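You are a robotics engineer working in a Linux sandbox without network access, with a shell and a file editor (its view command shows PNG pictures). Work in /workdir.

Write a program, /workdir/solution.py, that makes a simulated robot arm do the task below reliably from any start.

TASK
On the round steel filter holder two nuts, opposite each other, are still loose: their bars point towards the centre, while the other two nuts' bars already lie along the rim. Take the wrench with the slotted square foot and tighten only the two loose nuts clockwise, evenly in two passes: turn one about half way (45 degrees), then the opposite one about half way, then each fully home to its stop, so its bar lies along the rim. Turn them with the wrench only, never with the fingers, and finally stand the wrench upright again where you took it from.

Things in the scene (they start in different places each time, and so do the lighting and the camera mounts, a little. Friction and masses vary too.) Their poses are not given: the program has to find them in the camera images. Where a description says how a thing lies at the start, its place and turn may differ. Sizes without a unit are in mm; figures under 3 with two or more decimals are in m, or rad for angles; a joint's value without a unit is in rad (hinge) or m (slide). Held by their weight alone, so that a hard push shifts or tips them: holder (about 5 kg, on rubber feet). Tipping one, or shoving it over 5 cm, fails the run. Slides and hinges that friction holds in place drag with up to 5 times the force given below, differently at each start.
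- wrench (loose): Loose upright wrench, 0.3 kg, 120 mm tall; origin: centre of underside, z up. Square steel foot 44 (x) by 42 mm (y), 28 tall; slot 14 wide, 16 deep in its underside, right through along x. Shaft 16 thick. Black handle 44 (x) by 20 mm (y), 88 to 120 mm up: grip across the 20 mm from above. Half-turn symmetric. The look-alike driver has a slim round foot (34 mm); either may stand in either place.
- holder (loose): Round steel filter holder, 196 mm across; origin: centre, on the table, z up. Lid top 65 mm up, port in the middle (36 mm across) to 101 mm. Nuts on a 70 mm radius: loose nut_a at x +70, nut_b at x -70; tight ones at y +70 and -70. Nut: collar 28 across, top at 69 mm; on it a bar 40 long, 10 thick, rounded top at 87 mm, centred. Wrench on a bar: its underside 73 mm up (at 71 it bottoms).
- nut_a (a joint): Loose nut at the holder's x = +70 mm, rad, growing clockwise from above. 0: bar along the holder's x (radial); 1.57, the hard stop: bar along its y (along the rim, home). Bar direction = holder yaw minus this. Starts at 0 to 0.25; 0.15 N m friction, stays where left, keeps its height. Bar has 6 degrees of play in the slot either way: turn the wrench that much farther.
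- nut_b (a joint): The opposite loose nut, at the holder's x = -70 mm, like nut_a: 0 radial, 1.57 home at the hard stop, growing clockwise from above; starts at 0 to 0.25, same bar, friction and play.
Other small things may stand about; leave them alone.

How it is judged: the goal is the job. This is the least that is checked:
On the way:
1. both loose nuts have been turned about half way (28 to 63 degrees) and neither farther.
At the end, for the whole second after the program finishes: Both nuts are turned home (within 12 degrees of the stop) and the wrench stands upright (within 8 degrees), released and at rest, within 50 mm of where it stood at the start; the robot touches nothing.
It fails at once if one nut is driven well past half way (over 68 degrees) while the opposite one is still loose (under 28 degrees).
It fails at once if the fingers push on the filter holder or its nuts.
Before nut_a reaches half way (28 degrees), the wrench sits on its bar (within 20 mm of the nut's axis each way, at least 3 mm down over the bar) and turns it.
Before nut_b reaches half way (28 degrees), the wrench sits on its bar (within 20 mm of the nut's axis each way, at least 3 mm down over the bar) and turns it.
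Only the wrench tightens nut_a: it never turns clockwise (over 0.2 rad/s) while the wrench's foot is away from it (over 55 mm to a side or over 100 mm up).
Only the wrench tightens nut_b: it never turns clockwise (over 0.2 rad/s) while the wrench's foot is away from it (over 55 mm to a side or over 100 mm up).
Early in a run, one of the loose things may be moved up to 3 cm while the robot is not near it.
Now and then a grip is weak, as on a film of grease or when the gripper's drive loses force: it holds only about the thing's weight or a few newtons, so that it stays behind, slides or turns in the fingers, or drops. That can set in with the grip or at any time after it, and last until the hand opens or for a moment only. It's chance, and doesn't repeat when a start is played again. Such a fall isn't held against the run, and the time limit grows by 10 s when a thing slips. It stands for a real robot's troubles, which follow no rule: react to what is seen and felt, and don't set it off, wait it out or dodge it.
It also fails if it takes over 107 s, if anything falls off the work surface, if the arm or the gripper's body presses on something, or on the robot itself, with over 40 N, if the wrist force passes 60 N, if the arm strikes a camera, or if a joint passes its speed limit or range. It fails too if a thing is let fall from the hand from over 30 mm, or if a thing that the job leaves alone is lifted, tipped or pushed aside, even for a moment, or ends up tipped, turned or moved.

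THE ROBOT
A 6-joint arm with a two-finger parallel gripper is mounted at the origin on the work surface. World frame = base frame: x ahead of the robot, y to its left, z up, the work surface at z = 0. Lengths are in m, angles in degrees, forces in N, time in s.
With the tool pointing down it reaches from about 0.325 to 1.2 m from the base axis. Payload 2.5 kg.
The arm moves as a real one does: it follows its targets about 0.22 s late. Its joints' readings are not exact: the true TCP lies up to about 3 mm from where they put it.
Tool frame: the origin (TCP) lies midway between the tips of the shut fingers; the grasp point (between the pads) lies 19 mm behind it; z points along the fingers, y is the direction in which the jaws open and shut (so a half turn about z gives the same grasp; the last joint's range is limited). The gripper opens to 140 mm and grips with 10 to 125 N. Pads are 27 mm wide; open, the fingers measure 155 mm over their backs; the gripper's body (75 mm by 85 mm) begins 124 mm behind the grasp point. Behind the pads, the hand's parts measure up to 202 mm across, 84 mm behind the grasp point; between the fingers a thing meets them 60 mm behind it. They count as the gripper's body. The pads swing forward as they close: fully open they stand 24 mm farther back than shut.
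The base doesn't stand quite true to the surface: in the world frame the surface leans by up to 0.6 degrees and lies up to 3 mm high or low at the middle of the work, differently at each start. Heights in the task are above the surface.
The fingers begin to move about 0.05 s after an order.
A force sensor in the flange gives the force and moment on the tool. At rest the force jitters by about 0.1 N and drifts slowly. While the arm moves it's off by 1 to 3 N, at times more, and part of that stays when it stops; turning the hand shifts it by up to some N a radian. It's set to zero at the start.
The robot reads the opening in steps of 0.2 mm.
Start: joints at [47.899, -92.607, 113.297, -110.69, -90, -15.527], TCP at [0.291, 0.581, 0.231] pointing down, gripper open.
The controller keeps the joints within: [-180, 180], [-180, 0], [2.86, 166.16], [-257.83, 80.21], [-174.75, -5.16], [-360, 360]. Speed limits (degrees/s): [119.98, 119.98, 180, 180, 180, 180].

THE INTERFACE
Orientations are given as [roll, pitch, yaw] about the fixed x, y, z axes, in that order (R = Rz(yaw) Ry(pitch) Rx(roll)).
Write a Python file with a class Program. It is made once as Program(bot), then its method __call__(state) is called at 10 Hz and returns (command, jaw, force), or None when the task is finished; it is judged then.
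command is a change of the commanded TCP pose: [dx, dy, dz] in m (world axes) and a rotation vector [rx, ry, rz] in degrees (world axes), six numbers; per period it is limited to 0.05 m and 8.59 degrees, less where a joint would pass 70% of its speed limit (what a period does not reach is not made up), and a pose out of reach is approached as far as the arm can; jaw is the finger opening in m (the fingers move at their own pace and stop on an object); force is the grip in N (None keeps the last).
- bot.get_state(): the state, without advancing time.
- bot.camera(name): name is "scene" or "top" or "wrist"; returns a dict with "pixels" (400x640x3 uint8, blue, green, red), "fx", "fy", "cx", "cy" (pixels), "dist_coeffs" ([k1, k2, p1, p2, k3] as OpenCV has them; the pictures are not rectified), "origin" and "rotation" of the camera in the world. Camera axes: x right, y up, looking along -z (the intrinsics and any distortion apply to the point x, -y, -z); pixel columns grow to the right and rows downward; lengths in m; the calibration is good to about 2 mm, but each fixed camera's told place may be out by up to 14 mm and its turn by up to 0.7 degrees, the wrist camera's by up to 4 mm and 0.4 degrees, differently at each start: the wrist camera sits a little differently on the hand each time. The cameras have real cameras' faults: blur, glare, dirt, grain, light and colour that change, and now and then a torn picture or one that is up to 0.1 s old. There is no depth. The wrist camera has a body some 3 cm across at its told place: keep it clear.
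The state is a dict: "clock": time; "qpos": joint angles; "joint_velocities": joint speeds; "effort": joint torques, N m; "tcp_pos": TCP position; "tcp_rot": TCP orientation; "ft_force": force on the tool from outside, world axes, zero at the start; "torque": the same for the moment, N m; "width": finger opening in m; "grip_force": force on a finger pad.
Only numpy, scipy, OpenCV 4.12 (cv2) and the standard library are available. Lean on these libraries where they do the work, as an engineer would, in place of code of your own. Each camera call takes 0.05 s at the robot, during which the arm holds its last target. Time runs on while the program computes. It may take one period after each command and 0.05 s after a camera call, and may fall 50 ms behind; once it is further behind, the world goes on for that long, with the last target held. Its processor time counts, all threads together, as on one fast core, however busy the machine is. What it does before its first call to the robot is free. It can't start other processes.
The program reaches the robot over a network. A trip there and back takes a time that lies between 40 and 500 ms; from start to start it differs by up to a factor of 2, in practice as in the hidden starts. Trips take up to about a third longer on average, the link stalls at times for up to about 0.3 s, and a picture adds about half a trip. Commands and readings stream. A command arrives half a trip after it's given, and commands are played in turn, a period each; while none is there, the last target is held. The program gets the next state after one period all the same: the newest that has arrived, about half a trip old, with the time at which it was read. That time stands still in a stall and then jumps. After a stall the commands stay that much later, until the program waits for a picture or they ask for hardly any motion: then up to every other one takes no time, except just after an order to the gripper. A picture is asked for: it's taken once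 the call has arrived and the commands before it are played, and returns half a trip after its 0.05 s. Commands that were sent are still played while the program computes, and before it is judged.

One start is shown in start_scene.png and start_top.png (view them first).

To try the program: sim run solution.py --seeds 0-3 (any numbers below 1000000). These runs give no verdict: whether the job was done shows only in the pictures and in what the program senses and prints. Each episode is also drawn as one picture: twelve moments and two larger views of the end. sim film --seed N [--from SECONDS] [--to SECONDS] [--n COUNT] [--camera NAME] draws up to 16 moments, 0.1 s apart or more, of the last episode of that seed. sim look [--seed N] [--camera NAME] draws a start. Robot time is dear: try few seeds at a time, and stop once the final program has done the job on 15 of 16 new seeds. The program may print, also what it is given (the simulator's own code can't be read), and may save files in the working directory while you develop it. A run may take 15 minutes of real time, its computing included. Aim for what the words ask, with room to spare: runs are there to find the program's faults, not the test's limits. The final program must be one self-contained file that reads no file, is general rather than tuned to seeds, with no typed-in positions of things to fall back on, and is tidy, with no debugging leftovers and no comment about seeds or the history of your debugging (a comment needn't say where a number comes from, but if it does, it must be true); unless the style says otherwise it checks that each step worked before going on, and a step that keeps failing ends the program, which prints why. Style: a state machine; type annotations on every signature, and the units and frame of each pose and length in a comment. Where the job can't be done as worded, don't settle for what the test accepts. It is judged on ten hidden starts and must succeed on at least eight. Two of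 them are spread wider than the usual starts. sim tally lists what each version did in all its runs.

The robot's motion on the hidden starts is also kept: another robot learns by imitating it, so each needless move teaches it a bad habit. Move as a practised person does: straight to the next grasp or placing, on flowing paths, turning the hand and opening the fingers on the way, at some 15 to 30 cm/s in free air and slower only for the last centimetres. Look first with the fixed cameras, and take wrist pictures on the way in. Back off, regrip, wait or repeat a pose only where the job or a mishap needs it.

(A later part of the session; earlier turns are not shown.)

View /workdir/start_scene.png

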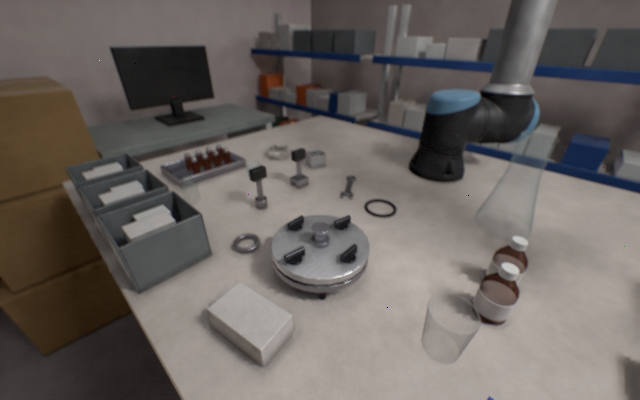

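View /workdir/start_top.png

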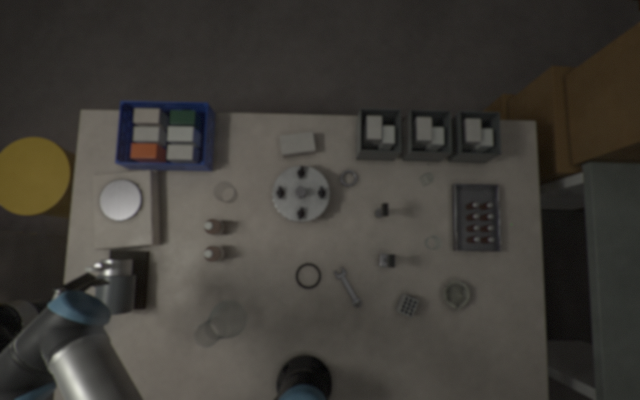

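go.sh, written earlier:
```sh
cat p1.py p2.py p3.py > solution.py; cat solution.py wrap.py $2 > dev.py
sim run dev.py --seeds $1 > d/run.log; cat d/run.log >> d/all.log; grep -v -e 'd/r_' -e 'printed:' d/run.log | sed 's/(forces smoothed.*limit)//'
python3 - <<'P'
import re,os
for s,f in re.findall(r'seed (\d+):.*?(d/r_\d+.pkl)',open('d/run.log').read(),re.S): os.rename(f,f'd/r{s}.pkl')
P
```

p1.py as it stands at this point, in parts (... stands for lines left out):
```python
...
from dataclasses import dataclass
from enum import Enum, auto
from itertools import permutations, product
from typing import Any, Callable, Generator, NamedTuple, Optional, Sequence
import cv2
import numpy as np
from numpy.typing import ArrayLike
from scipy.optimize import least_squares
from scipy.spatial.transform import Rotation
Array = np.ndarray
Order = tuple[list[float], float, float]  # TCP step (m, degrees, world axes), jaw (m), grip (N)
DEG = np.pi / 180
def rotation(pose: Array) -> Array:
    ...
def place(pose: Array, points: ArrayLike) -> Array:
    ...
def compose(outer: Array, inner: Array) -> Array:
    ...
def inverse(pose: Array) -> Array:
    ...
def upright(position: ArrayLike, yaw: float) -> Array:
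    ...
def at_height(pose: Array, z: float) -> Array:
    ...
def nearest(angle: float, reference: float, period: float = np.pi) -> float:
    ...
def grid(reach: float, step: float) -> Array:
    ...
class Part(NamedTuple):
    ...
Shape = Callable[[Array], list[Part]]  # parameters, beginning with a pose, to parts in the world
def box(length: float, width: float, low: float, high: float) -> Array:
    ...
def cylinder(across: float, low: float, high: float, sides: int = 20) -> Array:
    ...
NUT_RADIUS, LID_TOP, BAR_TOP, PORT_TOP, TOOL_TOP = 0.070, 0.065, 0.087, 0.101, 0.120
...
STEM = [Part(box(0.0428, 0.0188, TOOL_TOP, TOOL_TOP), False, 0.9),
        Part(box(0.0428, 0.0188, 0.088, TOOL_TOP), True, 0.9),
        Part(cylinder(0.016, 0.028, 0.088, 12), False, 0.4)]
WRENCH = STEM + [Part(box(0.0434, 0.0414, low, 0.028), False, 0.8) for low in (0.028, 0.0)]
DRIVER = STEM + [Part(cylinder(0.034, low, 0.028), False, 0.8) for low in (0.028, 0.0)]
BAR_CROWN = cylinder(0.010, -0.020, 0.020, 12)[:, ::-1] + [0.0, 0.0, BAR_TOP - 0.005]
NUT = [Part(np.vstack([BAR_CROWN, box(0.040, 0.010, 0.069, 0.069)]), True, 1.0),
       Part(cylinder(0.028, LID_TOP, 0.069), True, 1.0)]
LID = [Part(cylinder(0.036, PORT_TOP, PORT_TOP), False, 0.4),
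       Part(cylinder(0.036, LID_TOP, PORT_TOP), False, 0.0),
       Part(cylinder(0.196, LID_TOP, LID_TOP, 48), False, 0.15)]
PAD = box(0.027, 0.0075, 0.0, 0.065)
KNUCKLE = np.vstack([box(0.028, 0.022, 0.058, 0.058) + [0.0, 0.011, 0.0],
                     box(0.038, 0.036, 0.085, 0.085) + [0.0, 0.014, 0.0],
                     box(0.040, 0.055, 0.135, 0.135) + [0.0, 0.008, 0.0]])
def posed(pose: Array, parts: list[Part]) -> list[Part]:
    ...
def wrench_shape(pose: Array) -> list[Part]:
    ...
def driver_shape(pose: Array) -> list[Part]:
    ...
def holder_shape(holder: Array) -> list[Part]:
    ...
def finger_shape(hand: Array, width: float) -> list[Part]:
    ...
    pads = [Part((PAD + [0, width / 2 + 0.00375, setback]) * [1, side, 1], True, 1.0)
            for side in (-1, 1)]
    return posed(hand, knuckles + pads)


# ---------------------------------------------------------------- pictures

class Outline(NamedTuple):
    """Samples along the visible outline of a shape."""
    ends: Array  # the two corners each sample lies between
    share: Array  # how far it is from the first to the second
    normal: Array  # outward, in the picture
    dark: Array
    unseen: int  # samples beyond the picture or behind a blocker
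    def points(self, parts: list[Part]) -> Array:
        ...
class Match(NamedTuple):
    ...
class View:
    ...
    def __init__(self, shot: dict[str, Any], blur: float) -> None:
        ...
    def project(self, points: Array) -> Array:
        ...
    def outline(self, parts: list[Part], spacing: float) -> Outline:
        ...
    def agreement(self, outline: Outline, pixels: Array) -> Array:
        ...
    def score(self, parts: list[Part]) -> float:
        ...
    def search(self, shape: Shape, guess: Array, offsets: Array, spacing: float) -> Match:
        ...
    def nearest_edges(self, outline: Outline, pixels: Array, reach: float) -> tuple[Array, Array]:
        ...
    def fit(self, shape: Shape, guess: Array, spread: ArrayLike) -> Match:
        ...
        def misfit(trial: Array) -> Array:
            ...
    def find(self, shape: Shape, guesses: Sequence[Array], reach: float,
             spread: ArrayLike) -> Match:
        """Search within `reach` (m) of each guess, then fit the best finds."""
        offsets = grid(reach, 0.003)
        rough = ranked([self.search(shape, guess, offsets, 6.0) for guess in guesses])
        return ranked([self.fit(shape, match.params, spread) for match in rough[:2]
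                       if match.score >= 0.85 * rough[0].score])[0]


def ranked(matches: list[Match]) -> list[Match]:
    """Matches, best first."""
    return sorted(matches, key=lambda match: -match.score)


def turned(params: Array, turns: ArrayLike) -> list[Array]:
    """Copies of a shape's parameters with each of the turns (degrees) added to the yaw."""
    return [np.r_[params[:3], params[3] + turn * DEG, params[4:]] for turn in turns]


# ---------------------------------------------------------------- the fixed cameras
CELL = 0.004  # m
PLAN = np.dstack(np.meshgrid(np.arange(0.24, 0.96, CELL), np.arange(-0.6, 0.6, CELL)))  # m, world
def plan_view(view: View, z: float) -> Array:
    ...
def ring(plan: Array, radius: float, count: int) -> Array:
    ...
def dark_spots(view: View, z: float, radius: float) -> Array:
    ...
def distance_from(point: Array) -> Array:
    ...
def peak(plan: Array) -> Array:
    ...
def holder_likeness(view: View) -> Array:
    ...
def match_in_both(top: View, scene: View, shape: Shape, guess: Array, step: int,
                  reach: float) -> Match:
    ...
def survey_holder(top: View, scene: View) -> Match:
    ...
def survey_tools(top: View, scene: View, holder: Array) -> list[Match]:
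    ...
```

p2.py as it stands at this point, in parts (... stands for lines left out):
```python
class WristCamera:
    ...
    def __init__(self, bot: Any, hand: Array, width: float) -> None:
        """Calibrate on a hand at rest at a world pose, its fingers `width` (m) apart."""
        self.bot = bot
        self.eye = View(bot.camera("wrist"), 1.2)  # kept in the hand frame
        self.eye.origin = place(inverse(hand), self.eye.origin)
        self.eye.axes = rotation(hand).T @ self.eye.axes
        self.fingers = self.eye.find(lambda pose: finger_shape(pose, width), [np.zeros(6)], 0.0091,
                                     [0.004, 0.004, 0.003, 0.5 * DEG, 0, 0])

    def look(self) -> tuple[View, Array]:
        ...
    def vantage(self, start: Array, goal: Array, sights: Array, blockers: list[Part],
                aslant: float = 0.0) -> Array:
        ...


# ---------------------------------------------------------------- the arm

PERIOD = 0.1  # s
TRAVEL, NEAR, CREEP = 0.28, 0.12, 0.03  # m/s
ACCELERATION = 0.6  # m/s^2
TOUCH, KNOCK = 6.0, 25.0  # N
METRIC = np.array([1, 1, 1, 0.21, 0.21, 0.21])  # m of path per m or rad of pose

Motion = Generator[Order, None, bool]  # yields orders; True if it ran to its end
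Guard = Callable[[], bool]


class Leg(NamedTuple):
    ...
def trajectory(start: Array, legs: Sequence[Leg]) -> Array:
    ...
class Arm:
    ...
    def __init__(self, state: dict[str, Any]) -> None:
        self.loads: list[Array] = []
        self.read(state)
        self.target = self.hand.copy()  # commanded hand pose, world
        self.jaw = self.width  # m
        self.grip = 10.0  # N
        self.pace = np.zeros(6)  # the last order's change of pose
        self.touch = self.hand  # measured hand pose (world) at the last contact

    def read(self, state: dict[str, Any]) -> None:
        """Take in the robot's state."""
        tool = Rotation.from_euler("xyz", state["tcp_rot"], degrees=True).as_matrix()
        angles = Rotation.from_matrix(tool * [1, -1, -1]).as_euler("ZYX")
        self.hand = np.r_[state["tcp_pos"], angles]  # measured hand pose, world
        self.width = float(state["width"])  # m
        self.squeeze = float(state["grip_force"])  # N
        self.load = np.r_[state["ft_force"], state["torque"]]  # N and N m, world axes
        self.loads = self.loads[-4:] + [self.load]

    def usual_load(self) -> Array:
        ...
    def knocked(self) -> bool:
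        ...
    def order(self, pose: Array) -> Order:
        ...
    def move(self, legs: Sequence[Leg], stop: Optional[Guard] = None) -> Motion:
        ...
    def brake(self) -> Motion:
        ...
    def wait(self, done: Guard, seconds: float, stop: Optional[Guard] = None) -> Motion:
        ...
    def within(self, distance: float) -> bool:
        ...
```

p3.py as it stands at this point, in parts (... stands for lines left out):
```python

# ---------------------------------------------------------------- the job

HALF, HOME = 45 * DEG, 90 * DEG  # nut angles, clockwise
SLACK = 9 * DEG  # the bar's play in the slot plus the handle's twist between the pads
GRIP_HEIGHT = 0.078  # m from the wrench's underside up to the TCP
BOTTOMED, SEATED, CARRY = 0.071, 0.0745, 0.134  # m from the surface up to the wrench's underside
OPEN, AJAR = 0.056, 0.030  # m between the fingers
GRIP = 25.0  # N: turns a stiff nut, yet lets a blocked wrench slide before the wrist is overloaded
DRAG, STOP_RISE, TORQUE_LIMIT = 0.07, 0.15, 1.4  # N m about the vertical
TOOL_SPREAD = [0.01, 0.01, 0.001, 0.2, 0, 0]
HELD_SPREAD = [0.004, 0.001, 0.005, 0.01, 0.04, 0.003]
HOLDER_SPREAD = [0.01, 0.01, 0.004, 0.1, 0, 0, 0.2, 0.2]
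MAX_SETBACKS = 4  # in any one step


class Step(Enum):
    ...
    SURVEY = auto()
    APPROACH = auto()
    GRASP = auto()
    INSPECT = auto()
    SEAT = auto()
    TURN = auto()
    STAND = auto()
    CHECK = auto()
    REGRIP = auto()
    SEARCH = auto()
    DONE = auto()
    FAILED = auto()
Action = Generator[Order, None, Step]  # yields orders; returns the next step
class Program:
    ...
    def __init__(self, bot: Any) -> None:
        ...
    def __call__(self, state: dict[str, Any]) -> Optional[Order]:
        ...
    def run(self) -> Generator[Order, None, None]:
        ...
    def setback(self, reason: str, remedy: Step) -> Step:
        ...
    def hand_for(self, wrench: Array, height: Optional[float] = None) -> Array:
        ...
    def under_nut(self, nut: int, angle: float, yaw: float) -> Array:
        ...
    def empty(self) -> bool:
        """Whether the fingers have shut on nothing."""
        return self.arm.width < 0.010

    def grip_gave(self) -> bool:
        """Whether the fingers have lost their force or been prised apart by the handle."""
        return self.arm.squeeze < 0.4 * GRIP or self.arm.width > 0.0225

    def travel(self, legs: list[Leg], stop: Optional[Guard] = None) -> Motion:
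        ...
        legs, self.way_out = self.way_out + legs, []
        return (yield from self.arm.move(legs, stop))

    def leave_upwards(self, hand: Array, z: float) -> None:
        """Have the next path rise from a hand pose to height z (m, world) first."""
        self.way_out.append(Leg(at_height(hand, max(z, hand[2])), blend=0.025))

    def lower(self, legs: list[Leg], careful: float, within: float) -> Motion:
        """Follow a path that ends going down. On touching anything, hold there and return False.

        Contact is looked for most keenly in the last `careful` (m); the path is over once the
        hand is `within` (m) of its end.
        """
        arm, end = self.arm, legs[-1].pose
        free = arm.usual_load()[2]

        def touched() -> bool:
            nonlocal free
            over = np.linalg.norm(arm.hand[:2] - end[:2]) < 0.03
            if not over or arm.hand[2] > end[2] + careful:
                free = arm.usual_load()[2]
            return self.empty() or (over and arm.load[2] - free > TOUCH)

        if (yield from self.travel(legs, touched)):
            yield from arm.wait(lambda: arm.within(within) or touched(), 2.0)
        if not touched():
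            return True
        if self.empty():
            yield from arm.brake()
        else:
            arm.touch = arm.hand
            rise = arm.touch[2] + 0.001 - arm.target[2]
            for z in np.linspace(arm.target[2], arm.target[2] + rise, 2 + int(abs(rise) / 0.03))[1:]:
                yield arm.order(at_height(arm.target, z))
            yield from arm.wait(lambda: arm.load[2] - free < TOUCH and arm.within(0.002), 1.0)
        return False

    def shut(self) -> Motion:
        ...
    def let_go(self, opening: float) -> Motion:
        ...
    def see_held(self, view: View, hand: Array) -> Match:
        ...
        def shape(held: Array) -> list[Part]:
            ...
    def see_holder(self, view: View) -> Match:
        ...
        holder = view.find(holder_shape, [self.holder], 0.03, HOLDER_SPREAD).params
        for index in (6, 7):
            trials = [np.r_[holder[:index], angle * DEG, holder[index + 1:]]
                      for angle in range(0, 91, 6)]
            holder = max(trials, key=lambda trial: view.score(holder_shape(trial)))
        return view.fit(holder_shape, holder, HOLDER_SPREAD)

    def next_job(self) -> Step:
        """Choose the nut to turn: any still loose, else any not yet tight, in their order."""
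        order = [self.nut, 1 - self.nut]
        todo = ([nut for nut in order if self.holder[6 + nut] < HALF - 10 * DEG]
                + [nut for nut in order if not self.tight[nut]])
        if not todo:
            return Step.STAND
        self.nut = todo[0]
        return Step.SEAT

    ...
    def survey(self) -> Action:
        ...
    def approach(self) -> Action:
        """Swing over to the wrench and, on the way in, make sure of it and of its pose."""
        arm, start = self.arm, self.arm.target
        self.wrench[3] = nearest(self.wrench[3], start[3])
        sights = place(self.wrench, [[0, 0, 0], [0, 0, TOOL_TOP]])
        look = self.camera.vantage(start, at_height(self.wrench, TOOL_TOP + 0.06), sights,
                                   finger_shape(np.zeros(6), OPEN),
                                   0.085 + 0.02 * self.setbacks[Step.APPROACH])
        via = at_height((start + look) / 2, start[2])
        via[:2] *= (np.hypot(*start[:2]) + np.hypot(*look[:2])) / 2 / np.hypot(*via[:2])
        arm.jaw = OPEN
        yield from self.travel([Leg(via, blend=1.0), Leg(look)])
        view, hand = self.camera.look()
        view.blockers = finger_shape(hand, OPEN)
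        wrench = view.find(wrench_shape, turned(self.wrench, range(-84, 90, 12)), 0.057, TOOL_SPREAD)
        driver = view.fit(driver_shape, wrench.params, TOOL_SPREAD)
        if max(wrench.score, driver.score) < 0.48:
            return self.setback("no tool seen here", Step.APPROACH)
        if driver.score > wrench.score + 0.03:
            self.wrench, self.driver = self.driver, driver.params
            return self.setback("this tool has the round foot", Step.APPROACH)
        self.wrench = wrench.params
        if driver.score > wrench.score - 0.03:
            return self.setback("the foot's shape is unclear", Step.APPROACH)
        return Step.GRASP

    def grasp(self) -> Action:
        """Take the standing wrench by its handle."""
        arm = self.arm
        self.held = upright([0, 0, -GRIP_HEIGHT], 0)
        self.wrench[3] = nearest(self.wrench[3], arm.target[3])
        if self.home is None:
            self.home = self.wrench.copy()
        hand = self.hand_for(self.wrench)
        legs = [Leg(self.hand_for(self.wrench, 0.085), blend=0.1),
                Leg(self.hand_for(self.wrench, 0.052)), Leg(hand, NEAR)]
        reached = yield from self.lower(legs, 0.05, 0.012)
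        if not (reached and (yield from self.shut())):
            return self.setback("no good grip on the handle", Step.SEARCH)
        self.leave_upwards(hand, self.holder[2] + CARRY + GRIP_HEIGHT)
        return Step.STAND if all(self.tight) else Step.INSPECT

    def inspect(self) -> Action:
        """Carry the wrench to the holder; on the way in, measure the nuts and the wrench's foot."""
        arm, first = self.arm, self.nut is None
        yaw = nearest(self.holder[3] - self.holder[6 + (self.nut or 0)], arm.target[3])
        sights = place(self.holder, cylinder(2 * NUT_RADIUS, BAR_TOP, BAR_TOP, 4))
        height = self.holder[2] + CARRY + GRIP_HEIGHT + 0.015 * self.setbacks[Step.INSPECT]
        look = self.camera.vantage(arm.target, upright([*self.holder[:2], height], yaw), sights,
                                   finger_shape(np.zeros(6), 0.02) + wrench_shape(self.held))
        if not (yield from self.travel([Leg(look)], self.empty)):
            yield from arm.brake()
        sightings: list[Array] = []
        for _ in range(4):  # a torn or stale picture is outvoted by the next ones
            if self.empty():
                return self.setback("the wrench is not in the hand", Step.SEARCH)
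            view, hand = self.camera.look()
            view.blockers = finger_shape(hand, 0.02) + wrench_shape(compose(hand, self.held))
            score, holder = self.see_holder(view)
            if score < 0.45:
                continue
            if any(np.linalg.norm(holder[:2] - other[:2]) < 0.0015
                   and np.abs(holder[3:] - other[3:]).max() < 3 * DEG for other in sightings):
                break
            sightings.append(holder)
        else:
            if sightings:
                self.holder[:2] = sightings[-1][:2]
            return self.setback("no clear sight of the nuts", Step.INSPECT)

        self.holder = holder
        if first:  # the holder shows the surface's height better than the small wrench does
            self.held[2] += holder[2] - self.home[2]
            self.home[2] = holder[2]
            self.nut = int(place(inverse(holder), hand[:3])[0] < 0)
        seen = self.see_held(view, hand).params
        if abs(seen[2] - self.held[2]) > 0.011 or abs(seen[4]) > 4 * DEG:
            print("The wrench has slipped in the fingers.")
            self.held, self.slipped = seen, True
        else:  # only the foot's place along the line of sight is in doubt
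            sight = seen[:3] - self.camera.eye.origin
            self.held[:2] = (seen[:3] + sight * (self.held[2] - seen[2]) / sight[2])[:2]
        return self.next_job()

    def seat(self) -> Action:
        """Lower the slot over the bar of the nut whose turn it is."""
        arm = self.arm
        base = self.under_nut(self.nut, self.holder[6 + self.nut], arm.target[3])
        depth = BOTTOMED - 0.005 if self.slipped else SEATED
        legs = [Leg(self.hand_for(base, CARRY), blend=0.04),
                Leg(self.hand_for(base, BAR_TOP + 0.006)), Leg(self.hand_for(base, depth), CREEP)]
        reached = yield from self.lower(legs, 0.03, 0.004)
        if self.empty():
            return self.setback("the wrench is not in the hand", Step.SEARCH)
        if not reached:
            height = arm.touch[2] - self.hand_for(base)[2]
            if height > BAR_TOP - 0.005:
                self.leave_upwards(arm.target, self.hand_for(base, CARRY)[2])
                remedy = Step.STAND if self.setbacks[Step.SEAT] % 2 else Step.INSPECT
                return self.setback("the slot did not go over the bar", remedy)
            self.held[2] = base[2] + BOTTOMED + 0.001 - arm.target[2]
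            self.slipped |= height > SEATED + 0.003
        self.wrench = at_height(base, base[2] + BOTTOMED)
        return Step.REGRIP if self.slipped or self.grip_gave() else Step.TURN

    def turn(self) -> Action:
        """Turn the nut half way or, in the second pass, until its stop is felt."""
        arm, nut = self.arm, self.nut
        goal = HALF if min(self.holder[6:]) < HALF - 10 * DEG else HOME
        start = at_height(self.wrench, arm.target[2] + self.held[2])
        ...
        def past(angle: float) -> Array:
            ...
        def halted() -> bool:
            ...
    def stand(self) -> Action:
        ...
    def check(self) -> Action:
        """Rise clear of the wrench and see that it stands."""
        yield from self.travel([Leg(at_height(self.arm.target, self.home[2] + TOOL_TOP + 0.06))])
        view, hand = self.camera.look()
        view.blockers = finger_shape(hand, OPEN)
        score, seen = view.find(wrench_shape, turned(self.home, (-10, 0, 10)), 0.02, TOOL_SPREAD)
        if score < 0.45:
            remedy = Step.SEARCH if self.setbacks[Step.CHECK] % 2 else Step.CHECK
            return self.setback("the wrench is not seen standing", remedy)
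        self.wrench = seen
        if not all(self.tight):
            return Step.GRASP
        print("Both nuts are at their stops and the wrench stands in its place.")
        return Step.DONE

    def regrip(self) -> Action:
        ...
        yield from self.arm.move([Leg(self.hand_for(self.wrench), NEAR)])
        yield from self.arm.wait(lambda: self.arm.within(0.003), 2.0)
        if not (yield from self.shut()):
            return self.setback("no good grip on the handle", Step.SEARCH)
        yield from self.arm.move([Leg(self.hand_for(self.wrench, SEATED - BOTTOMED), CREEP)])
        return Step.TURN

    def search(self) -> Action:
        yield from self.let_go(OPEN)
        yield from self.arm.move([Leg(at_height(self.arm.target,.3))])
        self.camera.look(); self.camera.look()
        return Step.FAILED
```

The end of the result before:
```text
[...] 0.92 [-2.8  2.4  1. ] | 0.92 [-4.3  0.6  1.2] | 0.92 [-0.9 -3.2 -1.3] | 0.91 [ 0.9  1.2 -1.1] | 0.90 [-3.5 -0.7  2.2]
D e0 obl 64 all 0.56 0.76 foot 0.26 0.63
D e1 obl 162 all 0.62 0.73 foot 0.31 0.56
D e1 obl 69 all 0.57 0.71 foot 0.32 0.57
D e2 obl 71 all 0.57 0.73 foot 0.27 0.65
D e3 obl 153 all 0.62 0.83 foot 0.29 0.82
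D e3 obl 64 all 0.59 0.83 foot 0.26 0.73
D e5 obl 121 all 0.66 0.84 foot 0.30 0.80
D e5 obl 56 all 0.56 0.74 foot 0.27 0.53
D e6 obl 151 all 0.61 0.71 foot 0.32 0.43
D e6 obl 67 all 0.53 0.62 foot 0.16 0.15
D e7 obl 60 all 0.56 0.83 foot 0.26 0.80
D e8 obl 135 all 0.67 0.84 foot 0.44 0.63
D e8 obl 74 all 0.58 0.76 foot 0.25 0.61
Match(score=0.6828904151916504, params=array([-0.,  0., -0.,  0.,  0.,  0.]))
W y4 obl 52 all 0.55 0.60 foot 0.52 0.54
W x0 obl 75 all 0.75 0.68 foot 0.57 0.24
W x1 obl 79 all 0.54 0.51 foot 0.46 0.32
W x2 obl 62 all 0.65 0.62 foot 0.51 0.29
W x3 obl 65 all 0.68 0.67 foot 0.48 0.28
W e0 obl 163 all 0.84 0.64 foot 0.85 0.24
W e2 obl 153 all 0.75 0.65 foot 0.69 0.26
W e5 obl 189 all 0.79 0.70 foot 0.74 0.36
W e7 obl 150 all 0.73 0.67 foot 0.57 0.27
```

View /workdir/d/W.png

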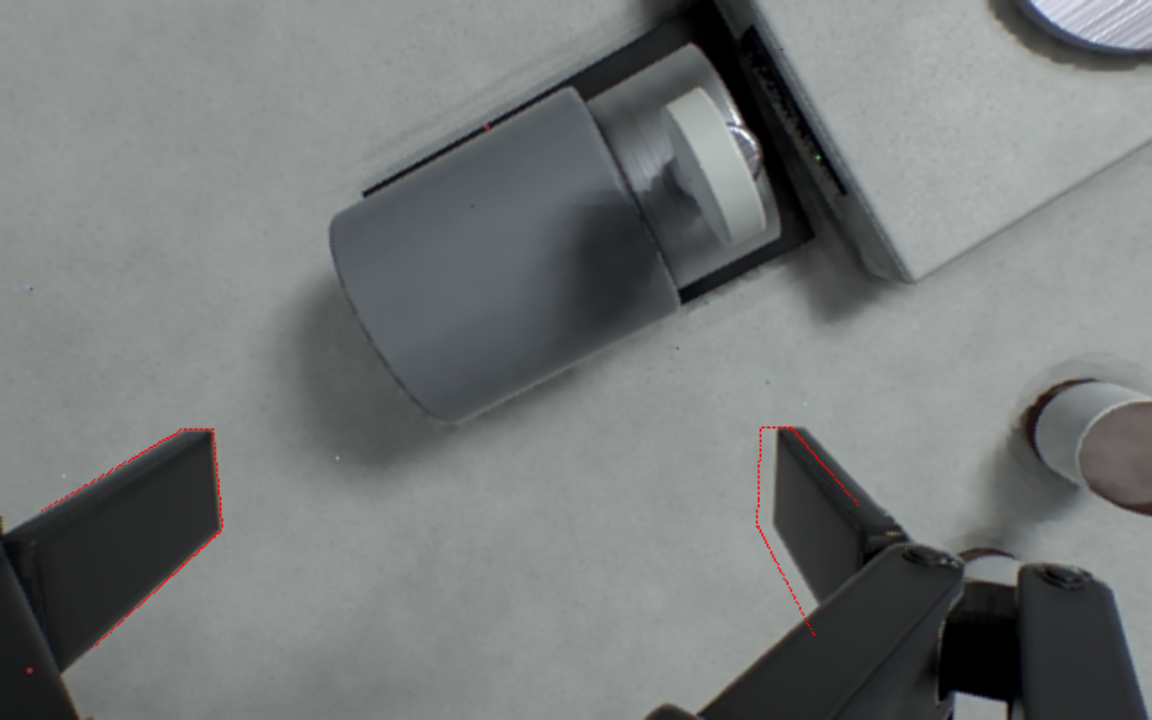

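```bash
cd /workdir; export OMP_NUM_THREADS=1 OPENBLAS_NUM_THREADS=1; python3 - <<'E'
s=open('p1.py').read()
s=s.replace("offsets = grid(reach, 0.003)\n        rough","offsets = grid(reach, min(0.003, reach / 6))\n        rough")
s=s.replace('''def turned(''','''def squareness(view: View, tool: Array) -> float:
    """How much better a square foot than a round one fits the tool at a world pose."""
    stem = [part._replace(weight=0.0) for part in STEM]
    driver = view.fit(driver_shape, tool, TOOL_SPREAD).params
    return (view.score(posed(tool, stem + WRENCH[len(STEM):]))
            - view.score(posed(driver, stem + DRIVER[len(STEM):])))


def turned(''')
s=s.replace('''class Outline(''','''# Likely errors (m, rad) of a first guess at each shape's parameters; 0 where there is none.
FINGER_SPREAD = [0.004, 0.004, 0.003, 0.01, 0, 0]
TOOL_SPREAD = [0.01, 0.01, 0.001, 0.2, 0, 0]
HELD_SPREAD = [0.004, 0.001, 0.005, 0.01, 0.04, 0.003]
HOLDER_SPREAD = [0.01, 0.01, 0.004, 0.1, 0, 0, 0.2, 0.2]


class Outline(''')
open('p1.py','w').write(s)
s=open('p2.py').read()
a=s.index("        self.fingers ="); b=s.index("    def look")
s=s[:a]+'''        guesses = [upright([0, 0, z], 0) for z in (-0.002, 0.001, 0.004)]
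        self.fingers = self.eye.find(lambda pose: finger_shape(pose, width), guesses, 0.009,
                                     FINGER_SPREAD)

'''+s[b:]
open('p2.py','w').write(s)
s=open('p3.py').read()
a=s.index("TOOL_SPREAD ="); b=s.index("MAX_SET"); s=s[:a]+s[b:]
s=s.replace("0.085 + 0.02 *","0.12 + 0.015 *")
a=s.index("        driver = view.fit(driver_shape"); b=s.index("        return Step.GRASP")
s=s[:a]+'''        if wrench.score < 0.42:
            return self.setback("no tool seen here", Step.APPROACH)
        self.wrench = wrench.params
        square = squareness(view, self.wrench)
        if square < -0.08:
            self.wrench, self.driver = self.driver, self.wrench
            return self.setback("this tool has the round foot", Step.APPROACH)
        if square < 0.1 or wrench.score < 0.55:
            return self.setback("no clear sight of the tool", Step.APPROACH)
'''+s[b:]
open('p3.py','w').write(s)
E
cat >> trace.py <<'E'
_sq=squareness
def squareness(*a):
    r=_sq(*a); print('  square %.2f'%r); return r
E
cat p1.py p2.py > lib.py; python3 t5.py | head -6; bash go.sh 6-17 trace.py | grep -v drawn
```

```text
0.92 [-3.5 -1.3  1.8] | 0.92 [-2.9  2.3  0.8] | 0.93 [-4.1 -1.3 -0.6] | 0.92 [-1.2 -0.4  2.3] | 0.91 [-0.4 -0.5 -2.7]
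0.91 [ 1.8 -1.5 -1.3] | 0.92 [-1.6 -1.6  3.3] | 0.92 [-1.7  0.6  1.5] | 0.89 [-2.3  0.6  0.9] | 0.91 [-1.  -2.3  1.2]
0.93 [-3.4  2.3 -1.6] | 0.92 [-4.5 -2.1 -1.4] | 0.92 [-0.1  0.1  3.1] | 0.93 [-1.2 -2.7  1.8] | 0.92 [-2.9 -1.1  1.1]
0.91 [-1.   3.4  3.3] | 0.89 [-3.6  0.   2.3] | 0.91 [ 1.1 -0.   2.8] | 0.91 [-3.5 -1.   2.6] | 0.93 [-1.9  1.7  0.3]
0.90 [-1.3 -0.3  2.5] | 0.92 [-0.  -0.8  1.4] | 0.93 [-2.5 -1.1 -1.1] | 0.92 [-2.5 -1.   3.6] | 0.92 [ 1.9  2.8 -0.9]
0.92 [-2.8  2.4  1. ] | 0.92 [-4.3  0.6  1.2] | 0.92 [-0.9 -3.2 -1.2] | 0.90 [ 0.8  1.2 -1.1] | 0.89 [-3.5 -0.7  2.2]
seed 6: ran (33.33 s, 0.76 s of it while the program computed)
  peaks : {'wrist_N': 12.12, 'joint_speed': 0.28}
      W 0.71 [ 0.5149 -0.27    0.0012  0.0902]
      square 0.25
      H 0.80 [ 0.5533 -0.1124  0.0028] [168.7  11.4  14.1]
      H 0.81 [ 0.5534 -0.1123  0.0028] [168.7  11.9  14.3]
      held 0.44 [-0.0019 -0.0004 -0.0728] [-0.1  1.1  0.2] exp -0.0764
      turn t=12.8 ang 52.8 T 0.72 w 19.4 g 26
      turn t=17.1 ang 52.7 T 0.72 w 19.4 g 26
      turn t=21.7 ang 98.4 T 0.83 w 19.4 g 30
      turn t=26.7 ang 99.2 T 0.96 w 19.4 g 32
      W 0.84 [ 0.515  -0.2705  0.0043 -3.0562]
    Both nuts are at their stops and the wrench stands in its place.
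seed 7: ran (34.88 s, 0.83 s of it while the program computed)
  peaks : {'wrist_N': 12.37, 'joint_speed': 0.36}
      W 0.80 [ 0.6261 -0.2956 -0.      0.553 ]
      square 0.48
      H 0.80 [0.6088 0.1538 0.0033] [148.    6.9   6.7]
      H 0.80 [0.609  0.1536 0.0037] [148.    7.1   6.6]
      held 0.51 [-0.0012 -0.0004 -0.0755] [0.2 0.6 0.2] exp -0.0743
      turn t=14.3 ang 52.4 T 0.29 w 19.4 g 27
      turn t=18.9 ang 53.3 T 0.47 w 19.4 g 27
      turn t=23.2 ang 98.0 T 0.61 w 19.4 g 28
      turn t=28.1 ang 98.8 T 0.87 w 19.4 g 31
      W 0.76 [ 0.6252 -0.2971  0.0032 -2.5883]
    Both nuts are at their stops and the wrench stands in its place.
seed 8: ran (35.59 s, 0.84 s of it while the program computed)
  peaks : {'wrist_N': 12.63, 'joint_speed': 0.3}
      W 0.83 [ 0.4947 -0.2996  0.0004 -0.3349]
      square 0.58
      H 0.85 [ 0.5489  0.1681 -0.0011] [18.1  2.4 11.4]
      H 0.84 [ 0.5492  0.1678 -0.0008] [17.9  2.7 11.8]
      held 0.51 [-0.0037  0.0014 -0.0855] [-0.   0.3  0.1] exp -0.0793
      turn t=13.9 ang 53.3 T 0.25 w 19.4 g 27
      turn t=18.5 ang 52.7 T 0.72 w 19.4 g 29
      turn t=23.0 ang 98.3 T 0.74 w 19.4 g 28
      turn t=28.1 ang 99.9 T 1.04 w 19.4 g 33
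      W 0.75 [ 0.4952 -0.3007  0.0002 -0.3442]
    Both nuts are at their stops and the wrench stands in its place.
seed 9: ran (33.24 s, 0.79 s of it while the program computed)
  peaks : {'wrist_N': 8.92, 'joint_speed': 0.28}
      W 0.80 [ 0.4852 -0.2363 -0.0009  0.3502]
      square 0.50
      H 0.76 [ 0.6227  0.0206 -0.0019] [11.6 12.3 13.8]
      H 0.78 [ 0.6226  0.0202 -0.0018] [11.5 12.  14.7]
      held 0.35 [-0.0011 -0.0001 -0.0816] [ 0.1 -0.7  0. ] exp -0.0789
      turn t=12.6 ang 53.2 T 0.61 w 19.4 g 26
      turn t=16.9 ang 52.4 T 0.64 w 19.4 g 26
      turn t=21.4 ang 98.8 T 0.84 w 19.4 g 28
      turn t=26.3 ang 99.5 T 0.89 w 19.4 g 29
      W 0.89 [ 0.4885 -0.2359  0.0003 -2.7952]
    Both nuts are at their stops and the wrench stands in its place.
seed 10: ran (35.26 s, 0.79 s of it while the program computed)
  peaks : {'wrist_N': 7.65, 'joint_speed': 0.32}
      W 0.78 [ 0.5801 -0.2749  0.0007  0.1833]
      square 0.48
      H 0.79 [ 0.5227 -0.0255  0.0023] [152.4  11.8  11.2]
      H 0.82 [ 0.523  -0.0258  0.003 ] [152.4  11.7  11.1]
      held 0.51 [-0.002   0.0004 -0.0802] [-0.3  0.6  0.1] exp -0.0757
      turn t=13.9 ang 53.2 T 0.65 w 19.4 g 28
      turn t=18.5 ang 53.2 T 0.68 w 19.4 g 29
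      turn t=23.2 ang 98.8 T 0.88 w 19.4 g 31
      turn t=28.4 ang 100.2 T 0.95 w 19.4 g 34
      W 0.69 [ 0.5809 -0.2751  0.0034 -2.9644]
    Both nuts are at their stops and the wrench stands in its place.
seed 11: ran (34.15 s, 0.65 s of it while the program computed)
  peaks : {'wrist_N': 9.17, 'joint_speed': 0.4}
      W 0.82 [ 0.4093 -0.2834 -0.002   2.5647]
      square 0.55
      H 0.86 [ 0.4938  0.0242 -0.0016] [166.5   1.9   4.3]
      H 0.86 [ 0.4941  0.0242 -0.0019] [166.6   1.9   3.8]
      held 0.59 [ 0.0005  0.0002 -0.0753] [-0.2  1.   0.3] exp -0.0779
      turn t=13.5 ang 53.1 T 0.54 w 19.2 g 29
      turn t=18.0 ang 53.1 T 0.39 w 19.2 g 29
      turn t=22.5 ang 98.7 T 0.77 w 19.2 g 31
      turn t=27.3 ang 98.6 T 0.67 w 19.2 g 30
      W 0.83 [ 0.4082 -0.2814 -0.0012  2.5801]
    Both nuts are at their stops and the wrench stands in its place.
seed 12: ran (35.65 s, 0.84 s of it while the program computed)
  peaks : {'wrist_N': 8.27, 'joint_speed': 0.32}
      W 0.85 [ 0.6502 -0.2558 -0.0013 -0.3525]
      square 0.72
      H 0.83 [0.6089 0.2041 0.0004] [177.1   6.3   3.8]
      H 0.84 [0.6091 0.2039 0.0006] [176.9   5.9   3.5]
      held 0.53 [-0.0008 -0.0002 -0.0694] [-0.1  0.2  0.4] exp -0.0761
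      turn t=14.2 ang 52.5 T 0.42 w 19.4 g 26
      turn t=18.7 ang 52.5 T 0.23 w 19.4 g 25
      turn t=23.3 ang 99.0 T 0.77 w 19.4 g 30
      turn t=28.1 ang 98.1 T 0.52 w 19.4 g 27
      W 0.86 [ 0.6509 -0.2561  0.0028 -0.3578]
    Both nuts are at their stops and the wrench stands in its place.
seed 13: ran (33.69 s, 0.81 s of it while the program computed)
  peaks : {'wrist_N': 8.35, 'joint_speed': 0.33}
      W 0.77 [ 0.6019 -0.2539 -0.0012  2.6167]
      square 0.52
      H 0.83 [0.5068 0.113  0.0017] [-0.2  7.  12.2]
      H 0.84 [0.5073 0.1128 0.0015] [-0.   6.5 11.9]
      held 0.55 [ 0.0003  0.0004 -0.075 ] [0.1 0.5 0.4] exp -0.0753
      turn t=13.3 ang 52.7 T 0.27 w 19.2 g 28
      turn t=17.5 ang 52.7 T 0.25 w 19.2 g 28
      turn t=21.9 ang 98.4 T 0.73 w 19.2 g 30
      turn t=26.8 ang 97.9 T 0.62 w 19.2 g 29
      W 0.90 [ 0.6019 -0.2522  0.0016  2.6142]
    Both nuts are at their stops and the wrench stands in its place.
seed 14: ran (32.29 s, 0.82 s of it while the program computed)
  peaks : {'wrist_N': 10.09, 'joint_speed': 0.31}
      W 0.73 [ 0.4864 -0.265  -0.0021  0.5566]
      square 0.41
      H 0.81 [ 0.5188 -0.0706  0.0001] [31.7 10.4  5. ]
      H 0.83 [ 0.5187 -0.071   0.0002] [31.5 10.6  6. ]
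      held 0.54 [-0.002  -0.0004 -0.0776] [-0.   0.4 -0.2] exp -0.0756
      turn t=12.3 ang 52.5 T 0.53 w 19.4 g 27
      turn t=16.5 ang 52.5 T 0.21 w 19.4 g 25
      turn t=20.9 ang 98.9 T 0.86 w 19.4 g 30
      turn t=25.5 ang 98.1 T 0.59 w 19.4 g 27
      W 0.78 [ 0.486  -0.2658  0.0006 -2.5832]
    Both nuts are at their stops and the wrench stands in its place.
seed 15: ran (34.35 s, 0.81 s of it while the program computed)
  peaks : {'wrist_N': 7.77, 'joint_speed': 0.32}
      W 0.78 [ 0.4928 -0.2755 -0.0023 -0.0796]
      square 0.57
      H 0.83 [ 0.5455 -0.0313 -0.0019] [150.6   0.1  13.4]
      H 0.85 [ 0.5457 -0.0315 -0.0015] [150.6   0.2  13.6]
      held 0.55 [-0.0014 -0.0014 -0.0738] [-0.2  1.1  0.1] exp -0.0772
      turn t=14.0 ang 53.0 T 0.63 w 19.2 g 28
      turn t=18.2 ang 53.0 T 0.29 w 19.2 g 27
      turn t=22.7 ang 98.6 T 0.88 w 19.2 g 31
      turn t=27.5 ang 98.2 T 0.70 w 19.2 g 29
      W 0.84 [ 0.4936 -0.2775 -0.0025 -3.2321]
    Both nuts are at their stops and the wrench stands in its place.
seed 16: ran (34.65 s, 0.78 s of it while the program computed)
  peaks : {'wrist_N': 14.31, 'joint_speed': 0.3}
      W 0.85 [ 0.5521 -0.2619 -0.0005  0.2439]
      square 0.56
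      H 0.84 [0.6178 0.0525 0.0013] [ 0.2  9.8 13.4]
      H 0.86 [0.618  0.0523 0.0016] [ 0.1 10.  13.9]
      held 0.53 [-0.0022  0.0016 -0.0799] [0.3 0.4 0.3] exp -0.0760
      turn t=13.6 ang 52.6 T 0.76 w 19.4 g 32
      turn t=18.0 ang 52.6 T 0.68 w 19.4 g 30
      turn t=22.6 ang 99.1 T 1.07 w 19.4 g 34
      turn t=27.5 ang 99.1 T 1.02 w 19.4 g 34
      W 0.86 [ 0.552  -0.2608  0.0016 -2.8849]
    Both nuts are at their stops and the wrench stands in its place.
seed 17: ran (32.75 s, 0.76 s of it while the program computed)
  peaks : {'wrist_N': 9.62, 'joint_speed': 0.32}
      W 0.75 [ 0.4254 -0.3199  0.0002  0.032 ]
      square 0.35
      H 0.82 [ 0.4798 -0.0692  0.0017] [150.9  11.6  14.4]
      H 0.81 [ 0.4801 -0.0693  0.0019] [150.9  12.   14.3]
      held 0.49 [-0.0018 -0.0003 -0.0751] [0.1 0.5 0.2] exp -0.0764
      turn t=12.8 ang 52.8 T 0.25 w 19.4 g 25
      turn t=17.0 ang 53.1 T 0.36 w 19.4 g 25
      turn t=21.4 ang 97.8 T 0.46 w 19.4 g 26
      turn t=26.2 ang 98.7 T 0.69 w 19.4 g 28
      W 0.75 [ 0.4251 -0.321   0.001  -3.1051]
    Both nuts are at their stops and the wrench stands in its place.
12 run
```

```bash
cd /workdir; python3 - <<'E'
s=open('p3.py').read()
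a=s.index("    def search(self)")
s=s[:a]+'''    def search(self) -> Action:
        """Look for a lost wrench where the hand lost it and where it last stood."""
        arm, level = self.arm, self.holder[2]
        places = [self.wrench]
        if np.linalg.norm(arm.last_hold[:2] - self.wrench[:2]) > 0.04:
            places.insert(0, arm.last_hold)
        self.way_out = []
        yield from self.let_go(WIDE)
        for spot in places:
            height = level + 0.25 + 0.02 * self.setbacks[Step.SEARCH]
            sights = np.array([[*spot[:2], z] for z in (level, level + BOTTOMED + TOOL_TOP)])
            look = self.camera.vantage(arm.target, upright([*spot[:2], height], arm.target[3]),
                                       sights, finger_shape(np.zeros(6), WIDE), 0.12)
            self.leave_upwards(arm.target, height)
            yield from self.travel([Leg(look)])
            view, hand = self.camera.look()
            view.blockers = finger_shape(hand, WIDE)
            score, seen = self.see_standing(view, spot)
            if score > 0.58 and squareness(view, seen) > 0.1:
                self.wrench = upright([*place(seen, [0, 0, 0.014])[:2], seen[2]], seen[3])
                return Step.GRASP
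        return self.setback("the wrench is not standing here and may have toppled", Step.SEARCH)
'''
s=s.replace('''    def next_job(''','''    def see_standing(self, view: View, spot: Array) -> Match:
        """The wrench's world pose, if it stands on the surface near a spot (m) or on a nut."""
        guess = upright([*spot[:2], self.holder[2]], 0.0)
        finds = [view.find(wrench_shape, turned(guess, range(0, 180, 12)), 0.075, TOOL_SPREAD)]
        for nut in (0, 1):
            base = self.under_nut(nut, 0.0, 0.0)
            if np.linalg.norm(base[:2] - spot[:2]) < 0.05:
                guesses = [np.r_[base[:2], base[2] + BOTTOMED, yaw * DEG, 0, lean * DEG]
                           for yaw in range(0, 180, 10) for lean in (-8, -4, 0, 4, 8)]
                finds.append(view.find(wrench_shape, guesses, 0.012, LEANING_SPREAD))
        return ranked(finds)[0]

    def next_job(''')
s=s.replace("OPEN, AJAR = 0.056, 0.030","WIDE, OPEN, AJAR = 0.075, 0.056, 0.030")
s=s.replace("self.held[2] += holder[2] - self.home[2]","self.held[2] += holder[2] - self.wrench[2]")
s=s.replace('''        reached = yield from self.lower(legs, 0.05, 0.012)
        if not (reached and (yield from self.shut())):
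            return self.setback("no good grip on the handle", Step.SEARCH)
''','''        if not (yield from self.lower(self.below_hand(legs), 0.05, 0.012)):
            return self.setback("the fingers touched something", Step.SEARCH)
        if not (yield from self.shut()):
            if self.empty() or arm.width > PRISED:
                return self.setback("the fingers missed the handle", Step.SEARCH)
            yield from self.let_go(AJAR)
            return self.setback("the grip is weak", Step.GRASP)
''')
s=s.replace("self.arm.width > 0.0225","self.arm.width > PRISED").replace("self.arm.width < 0.010","self.arm.width < SHUT")
s=s.replace("GRIP = 25.0","SHUT, PRISED = 0.010, 0.0225  # m: the openings between which the handle is held squarely\nGRIP = 25.0")
s=s.replace('''    def lower(self''','''    def below_hand(self, legs: list[Leg]) -> list[Leg]:
        """A way down, less the legs that a hand already over its end has passed."""
        hand = self.arm.target
        if self.way_out or np.linalg.norm(hand[:2] - legs[-1].pose[:2]) > 0.01:
            return legs
        return [leg for leg in legs[:-1] if leg.pose[2] < hand[2]] + legs[-1:]

    def lower(self''')
s=s.replace("self.lower(self.below_hand(legs),","self.lower(legs,").replace("self.travel(legs, touched)","self.travel(self.below_hand(legs), touched)")
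a=s.index("        depth = BOTTOMED"); b=s.index("        self.wrench = at_height(base")
s=s[:a]+'''        legs = [Leg(self.hand_for(base, CARRY), blend=0.04),
                Leg(self.hand_for(base, BAR_TOP + 0.005)), Leg(self.hand_for(base, SEATED), CREEP)]
        if self.slipped:  # its height in the hand is uncertain, so feel for the bottom
            legs[-1] = Leg(self.hand_for(base, BOTTOMED - 0.01), CREEP / 3)
        reached = yield from self.lower(legs, 0.03, 0.004)
        if self.empty():
            return self.setback("the wrench is not in the hand", Step.SEARCH)
        if not reached:
            height = arm.target[2] - self.hand_for(base)[2]
            if height > BAR_TOP - 0.005:
                seen = self.see_held(*self.camera.look()).params
                if seen[2] < self.held[2] - 0.008:
                    self.held, self.slipped = seen, True
                    return self.setback("the wrench has slid in the fingers", Step.SEAT)
                self.leave_upwards(arm.target, self.hand_for(base, CARRY)[2])
                self.slipped = True
                remedy = Step.STAND if self.setbacks[Step.SEAT] == 2 else Step.INSPECT
                return self.setback("the slot did not go over the bar", remedy)
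            self.held[2] = base[2] + BOTTOMED + 0.001 - arm.target[2]
            self.slipped |= height > SEATED + 0.004
'''+s[b:]
s=s.replace("""            arm.touch = arm.hand
            rise = arm.touch[2] + 0.001 - arm.target[2]
""","""            rise = arm.hand[2] + 0.001 - arm.target[2]
""")
open('p3.py','w').write(s)
s=open('p2.py').read()
s=s.replace("        self.touch = self.hand  # measured hand pose (world) at the last contact\n","")
s=s.replace("""        self.loads = self.loads[-4:]""","""        if self.width > SHUT and self.jaw < SHUT:
            self.last_hold = self.hand
        self.loads = self.loads[-4:]""")
s=s.replace("""        self.read(state)
""","""        self.jaw = float(state["width"])  # commanded opening, m
        self.last_hold: Optional[Array] = None  # hand pose (world) when it last held something
        self.read(state)
""").replace("        self.jaw = self.width  # m\n","")
s=s.replace("TOUCH, KNOCK","SHUT, PRISED = 0.010, 0.0225  # m: between these openings the fingers hold the handle squarely\nTOUCH, KNOCK")
open('p2.py','w').write(s)
s=open('p3.py').read()
s=s.replace("SHUT, PRISED = 0.010, 0.0225  # m: the openings between which the handle is held squarely\n","")
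s=s.replace("if np.linalg.norm(arm.last_hold[:2] - self.wrench[:2]) > 0.04:","if arm.last_hold is not None and np.linalg.norm((arm.last_hold - self.wrench)[:2]) > 0.04:")
open('p3.py','w').write(s)
s=open('p1.py').read()
s=s.replace("HELD_SPREAD =","LEANING_SPREAD = [0.01, 0.01, 0.001, 0.2, 0.02, 0.1]\nHELD_SPREAD =")
open('p1.py','w').write(s)
E
cat > faults.py <<'E'
_F={'n':0,'on':False,'done':False,'turns':0,'prev':None}
def _hold_open(p,cond_on,cond_off,r,w=.026,squeeze=True):
    """Emulated loss of hold: the jaws really part a little, while the program reads a normal grip."""
    if not _F['done'] and not _F['on'] and cond_on: _F['on']=True; _F['n']=0; print('  >> fault',MODE)
    if _F['on']:
        _F['n']+=1
        if cond_off(): _F['on']=False; _F['done']=True; _F['mask']=5 if squeeze else 0
        else: _F['mask']=5 if squeeze else 0; return r[0],w,r[2]
    return r
_rd=Arm.read
def _read(s,st):
    if _F.get('mask',0)>0:
        _F['mask']-=1
        if st['width']>.015: st=dict(st,width=.0194,grip_force=25.)
    _rd(s,st)
Arm.read=_read
def fault(p,st,r):
    n=p.step.name; z=p.arm.target[2]
    if n!=_F['prev']: _F['k']=0; _F['turns']+=n=='TURN'
    _F['prev']=n; _F['k']+=1; k=_F['k']
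    if MODE=='stay': return _hold_open(p,n=='INSPECT',lambda:z>.19,r)
    if MODE=='drop': return _hold_open(p,n=='INSPECT' and k>=12,lambda:_F['n']>3,r)
    if MODE=='dropback': return _hold_open(p,n=='STAND' and k>=20,lambda:_F['n']>3,r)
    if MODE=='drophop': return _hold_open(p,n=='SEAT' and _F['turns']==1 and k>=13,lambda:_F['n']>3,r)
    if MODE=='onnut': return _hold_open(p,n=='SEAT' and _F['turns']==1,lambda:_F['n']>9,r)
    if MODE=='give': return _hold_open(p,n=='TURN' and _F['turns']==3 and k>=6,lambda:_F['n']>5,r,.032,False)
    if MODE=='slide':
        if n=='SEAT' and _F['turns']==1 and not _F['done']:
            _F['done']=True; print('  >> slide'); g=p.orders
            def pre():
                yield r[0],r[1],r[2]
                for o in [([0]*5+[3],0,25)]*2+[([0]*6,.025,25)]*5+[([0,0,.004,0,0,0],.025,25)]*4+[([0]*6,.025,25)]*5+[([0]*6,0,25)]*8+[([0]*5+[-3],0,25)]*2: yield o
                owe=.016
                for o in g:
                    c=list(o[0])
                    if c[2]>0 and owe>0: d=min(c[2],owe); c[2]-=d; owe-=d
                    yield c,o[1],o[2]
            p.orders=pre(); return [0]*6,r[1],r[2]
    return r
_in=_P.inspect
def _i(s):
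    r=yield from _in(s)
    if MODE=='miss' and not _F['done']:
        _F['done']=True; s.holder[:3]=place(s.holder,[0,.011,0]); print('  >> miss')
    return r
_P.inspect=_i
E
cat > ft.sh <<'E'
(cat trace.py; echo "MODE='$1'"; cat faults.py) > d/f.py; echo "=== $1"; bash go.sh $2 d/f.py
E
bash ft.sh miss 20; bash ft.sh stay 21; bash ft.sh drop 22; bash ft.sh onnut 23; bash ft.sh give 24; bash ft.sh slide 25
```

```text
=== miss
seed 20: stopped at 11.55 s: the force at the wrist passed 60 N (11.55 s, 0.97 s of it while the program computed)
  peaks : {'wrist_N': 61.47, 'joint_speed': 0.33}
      W 0.85 [ 0.4469 -0.3443 -0.0017  0.4292]
      square 0.49
      H 0.77 [ 0.5917 -0.0714  0.0003] [15.   1.1  0.7]
      H 0.80 [ 0.5916 -0.0717  0.0004] [14.9  1.   0.8]
      held 0.49 [-0.0007  0.0009 -0.0762] [-0.5  0.5  0.5] exp -0.0759
      >> miss
seed 20 drawn, picture: /workdir/pics/film_64_20.png
1 run
=== stay
seed 21: ran (40.55 s, 0.85 s of it while the program computed)
  peaks : {'wrist_N': 5.86, 'joint_speed': 0.33}
      W 0.73 [ 0.4342 -0.2808 -0.      2.4312]
      square 0.39
      >> fault stay
    INSPECT: the wrench is not in the hand; going on with SEARCH.
      W 0.73 [ 0.4345 -0.28    0.0001  2.4446]
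      square 0.34
      H 0.85 [0.5673 0.1259 0.0012] [149.3  12.6   3.7]
      H 0.84 [0.5676 0.1256 0.001 ] [149.5  12.2   2.8]
      held 0.46 [ 0.0006  0.0017 -0.0822] [-0.4 -0.1  0.1] exp -0.0771
      turn t=19.4 ang 52.9 T 0.51 w 19.4 g 26
      turn t=23.7 ang 52.9 T 0.29 w 19.4 g 27
      turn t=28.2 ang 98.4 T 0.70 w 19.4 g 27
      turn t=33.0 ang 98.4 T 0.65 w 19.4 g 28
      W 0.81 [ 0.4346 -0.2822  0.0029 -0.7073]
    Both nuts are at their stops and the wrench stands in its place.
seed 21 drawn, picture: /workdir/pics/film_65_21.png
1 run
=== drop
seed 22: ran (20.43 s, 1.18 s of it while the program computed)
  peaks : {'wrist_N': 9.28, 'joint_speed': 0.3}
      W 0.79 [ 0.4694 -0.2422 -0.0015  0.3348]
      square 0.52
      >> fault drop
    INSPECT: the wrench is not in the hand; going on with SEARCH.
      W 0.34 [ 0.4994 -0.1041 -0.0002  1.9019]
      W 0.32 [ 0.4895 -0.1717 -0.0003  0.1554]
    SEARCH: the wrench is not standing here and may have toppled; going on with SEARCH.
      W 0.46 [ 0.4739 -0.1311  0.      1.9322]
      W 0.29 [ 0.4927 -0.1781 -0.      0.21  ]
    SEARCH: the wrench is not standing here and may have toppled; going on with SEARCH.
      W 0.49 [ 0.4854 -0.1282 -0.      1.8052]
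      W 0.29 [ 0.4929 -0.178  -0.0001  0.261 ]
    SEARCH: the wrench is not standing here and may have toppled; going on with SEARCH.
      W 0.49 [ 0.4842 -0.1276 -0.0001  1.7611]
      W 0.30 [ 0.4852 -0.17   -0.      0.4936]
    SEARCH: the wrench is not standing here and may have toppled; going on with SEARCH.
      W 0.46 [ 0.4734 -0.1299 -0.0001  1.8351]
      W 0.29 [ 0.4936 -0.1746 -0.      0.2748]
    Giving up in SEARCH: the wrench is not standing here and may have toppled.
seed 22 drawn, picture: /workdir/pics/film_66_22.png
1 run
=== onnut
seed 23: ran (43.01 s, 1.15 s of it while the program computed)
  peaks : {'wrist_N': 26.52, 'joint_speed': 0.32}
      W 0.83 [ 0.6584 -0.3128  0.0017 -0.1099]
      square 0.50
      H 0.87 [0.5742 0.1336 0.0006] [172.7   4.4   6.1]
      H 0.88 [0.5746 0.1332 0.0013] [172.5   4.5   6.3]
      held 0.53 [-0.0016 -0.0003 -0.0741] [0.1 0.6 0. ] exp -0.0784
      turn t=14.5 ang 53.1 T 0.11 w 19.4 g 27
      >> fault onnut
    SEAT: the wrench is not in the hand; going on with SEARCH.
      W 0.40 [0.4663 0.1434 0.0013 2.3709]
      W 0.73 [0.5052 0.1428 0.0724 2.1592]
      square 0.43
      H 0.77 [0.577  0.1335 0.0026] [172.8  46.8   7.3]
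      H 0.78 [0.577  0.1331 0.0025] [172.6  46.8   6.9]
      held 0.54 [ 0.0006  0.     -0.0765] [0.2 0.5 0.2] exp -0.0780
      turn t=25.8 ang 53.1 T 0.54 w 19.4 g 27
      turn t=30.3 ang 98.8 T 0.49 w 19.4 g 28
      turn t=35.2 ang 99.5 T 0.75 w 19.4 g 32
      W 0.82 [ 0.6578 -0.3121  0.0012 -3.2393]
    Both nuts are at their stops and the wrench stands in its place.
seed 23 drawn, picture: /workdir/pics/film_67_23.png
1 run
=== give
seed 24: ran (45.74 s, 1.42 s of it while the program computed)
  peaks : {'wrist_N': 37.82, 'joint_speed': 0.31}
      W 0.87 [ 0.5882 -0.2539  0.0013 -0.2086]
      square 0.62
      H 0.71 [0.4787 0.1124 0.0027] [27.4  0.1 12.2]
      H 0.67 [0.4791 0.1122 0.0031] [27.3 13.5 11.3]
      H 0.67 [0.4792 0.1123 0.0031] [27.3 16.4 11.4]
      held 0.55 [-0.0011 -0.0007 -0.0774] [0.6 0.3 0.2] exp -0.0762
      turn t=14.1 ang 53.1 T 0.41 w 19.4 g 27
      held 0.49 [-0.0015 -0.0004 -0.0799] [0.3 0.2 0. ] exp -0.0762
    SEAT: the slot did not go over the bar; going on with INSPECT.
      H 0.79 [0.4816 0.1129 0.0018] [27.4  9.1 46.5]
      H 0.81 [0.4819 0.1132 0.0022] [27.2  9.3 46.6]
      held 0.53 [-0.0012 -0.0006 -0.0776] [-0.1  0.3  0.1] exp -0.0762
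      turn t=26.1 ang 53.0 T 0.32 w 19.4 g 26
      >> fault give
    TURN: the grip gave way; going on with REGRIP.
      turn t=29.6 ang 59.8 T -0.01 w 31.6 g 0
      turn t=33.9 ang 99.0 T 0.73 w 19.4 g 32
      turn t=38.6 ang 98.6 T 0.57 w 19.4 g 29
      W 0.79 [ 0.5864 -0.2547  0.0016 -0.2369]
    Both nuts are at their stops and the wrench stands in its place.
seed 24 drawn, picture: /workdir/pics/film_68_24.png
1 run
=== slide
seed 25: stopped at 18.65 s: the force at the wrist passed 60 N (18.65 s, 0.85 s of it while the program computed)
  peaks : {'wrist_N': 60.78, 'joint_speed': 0.27}
      W 0.78 [ 0.6218 -0.3472 -0.0019  0.2292]
      square 0.48
      H 0.87 [ 0.5555 -0.0755  0.0005] [ 5.6 11.4  1.8]
      H 0.85 [ 0.5559 -0.0759  0.001 ] [ 5.5 11.3  2.4]
      held 0.55 [-0.0018 -0.0001 -0.0749] [-0.2  0.9  0.3] exp -0.0751
      turn t=13.4 ang 52.4 T 0.23 w 19.4 g 25
      >> slide
seed 25 drawn, picture: /workdir/pics/film_69_25.png
1 run
```

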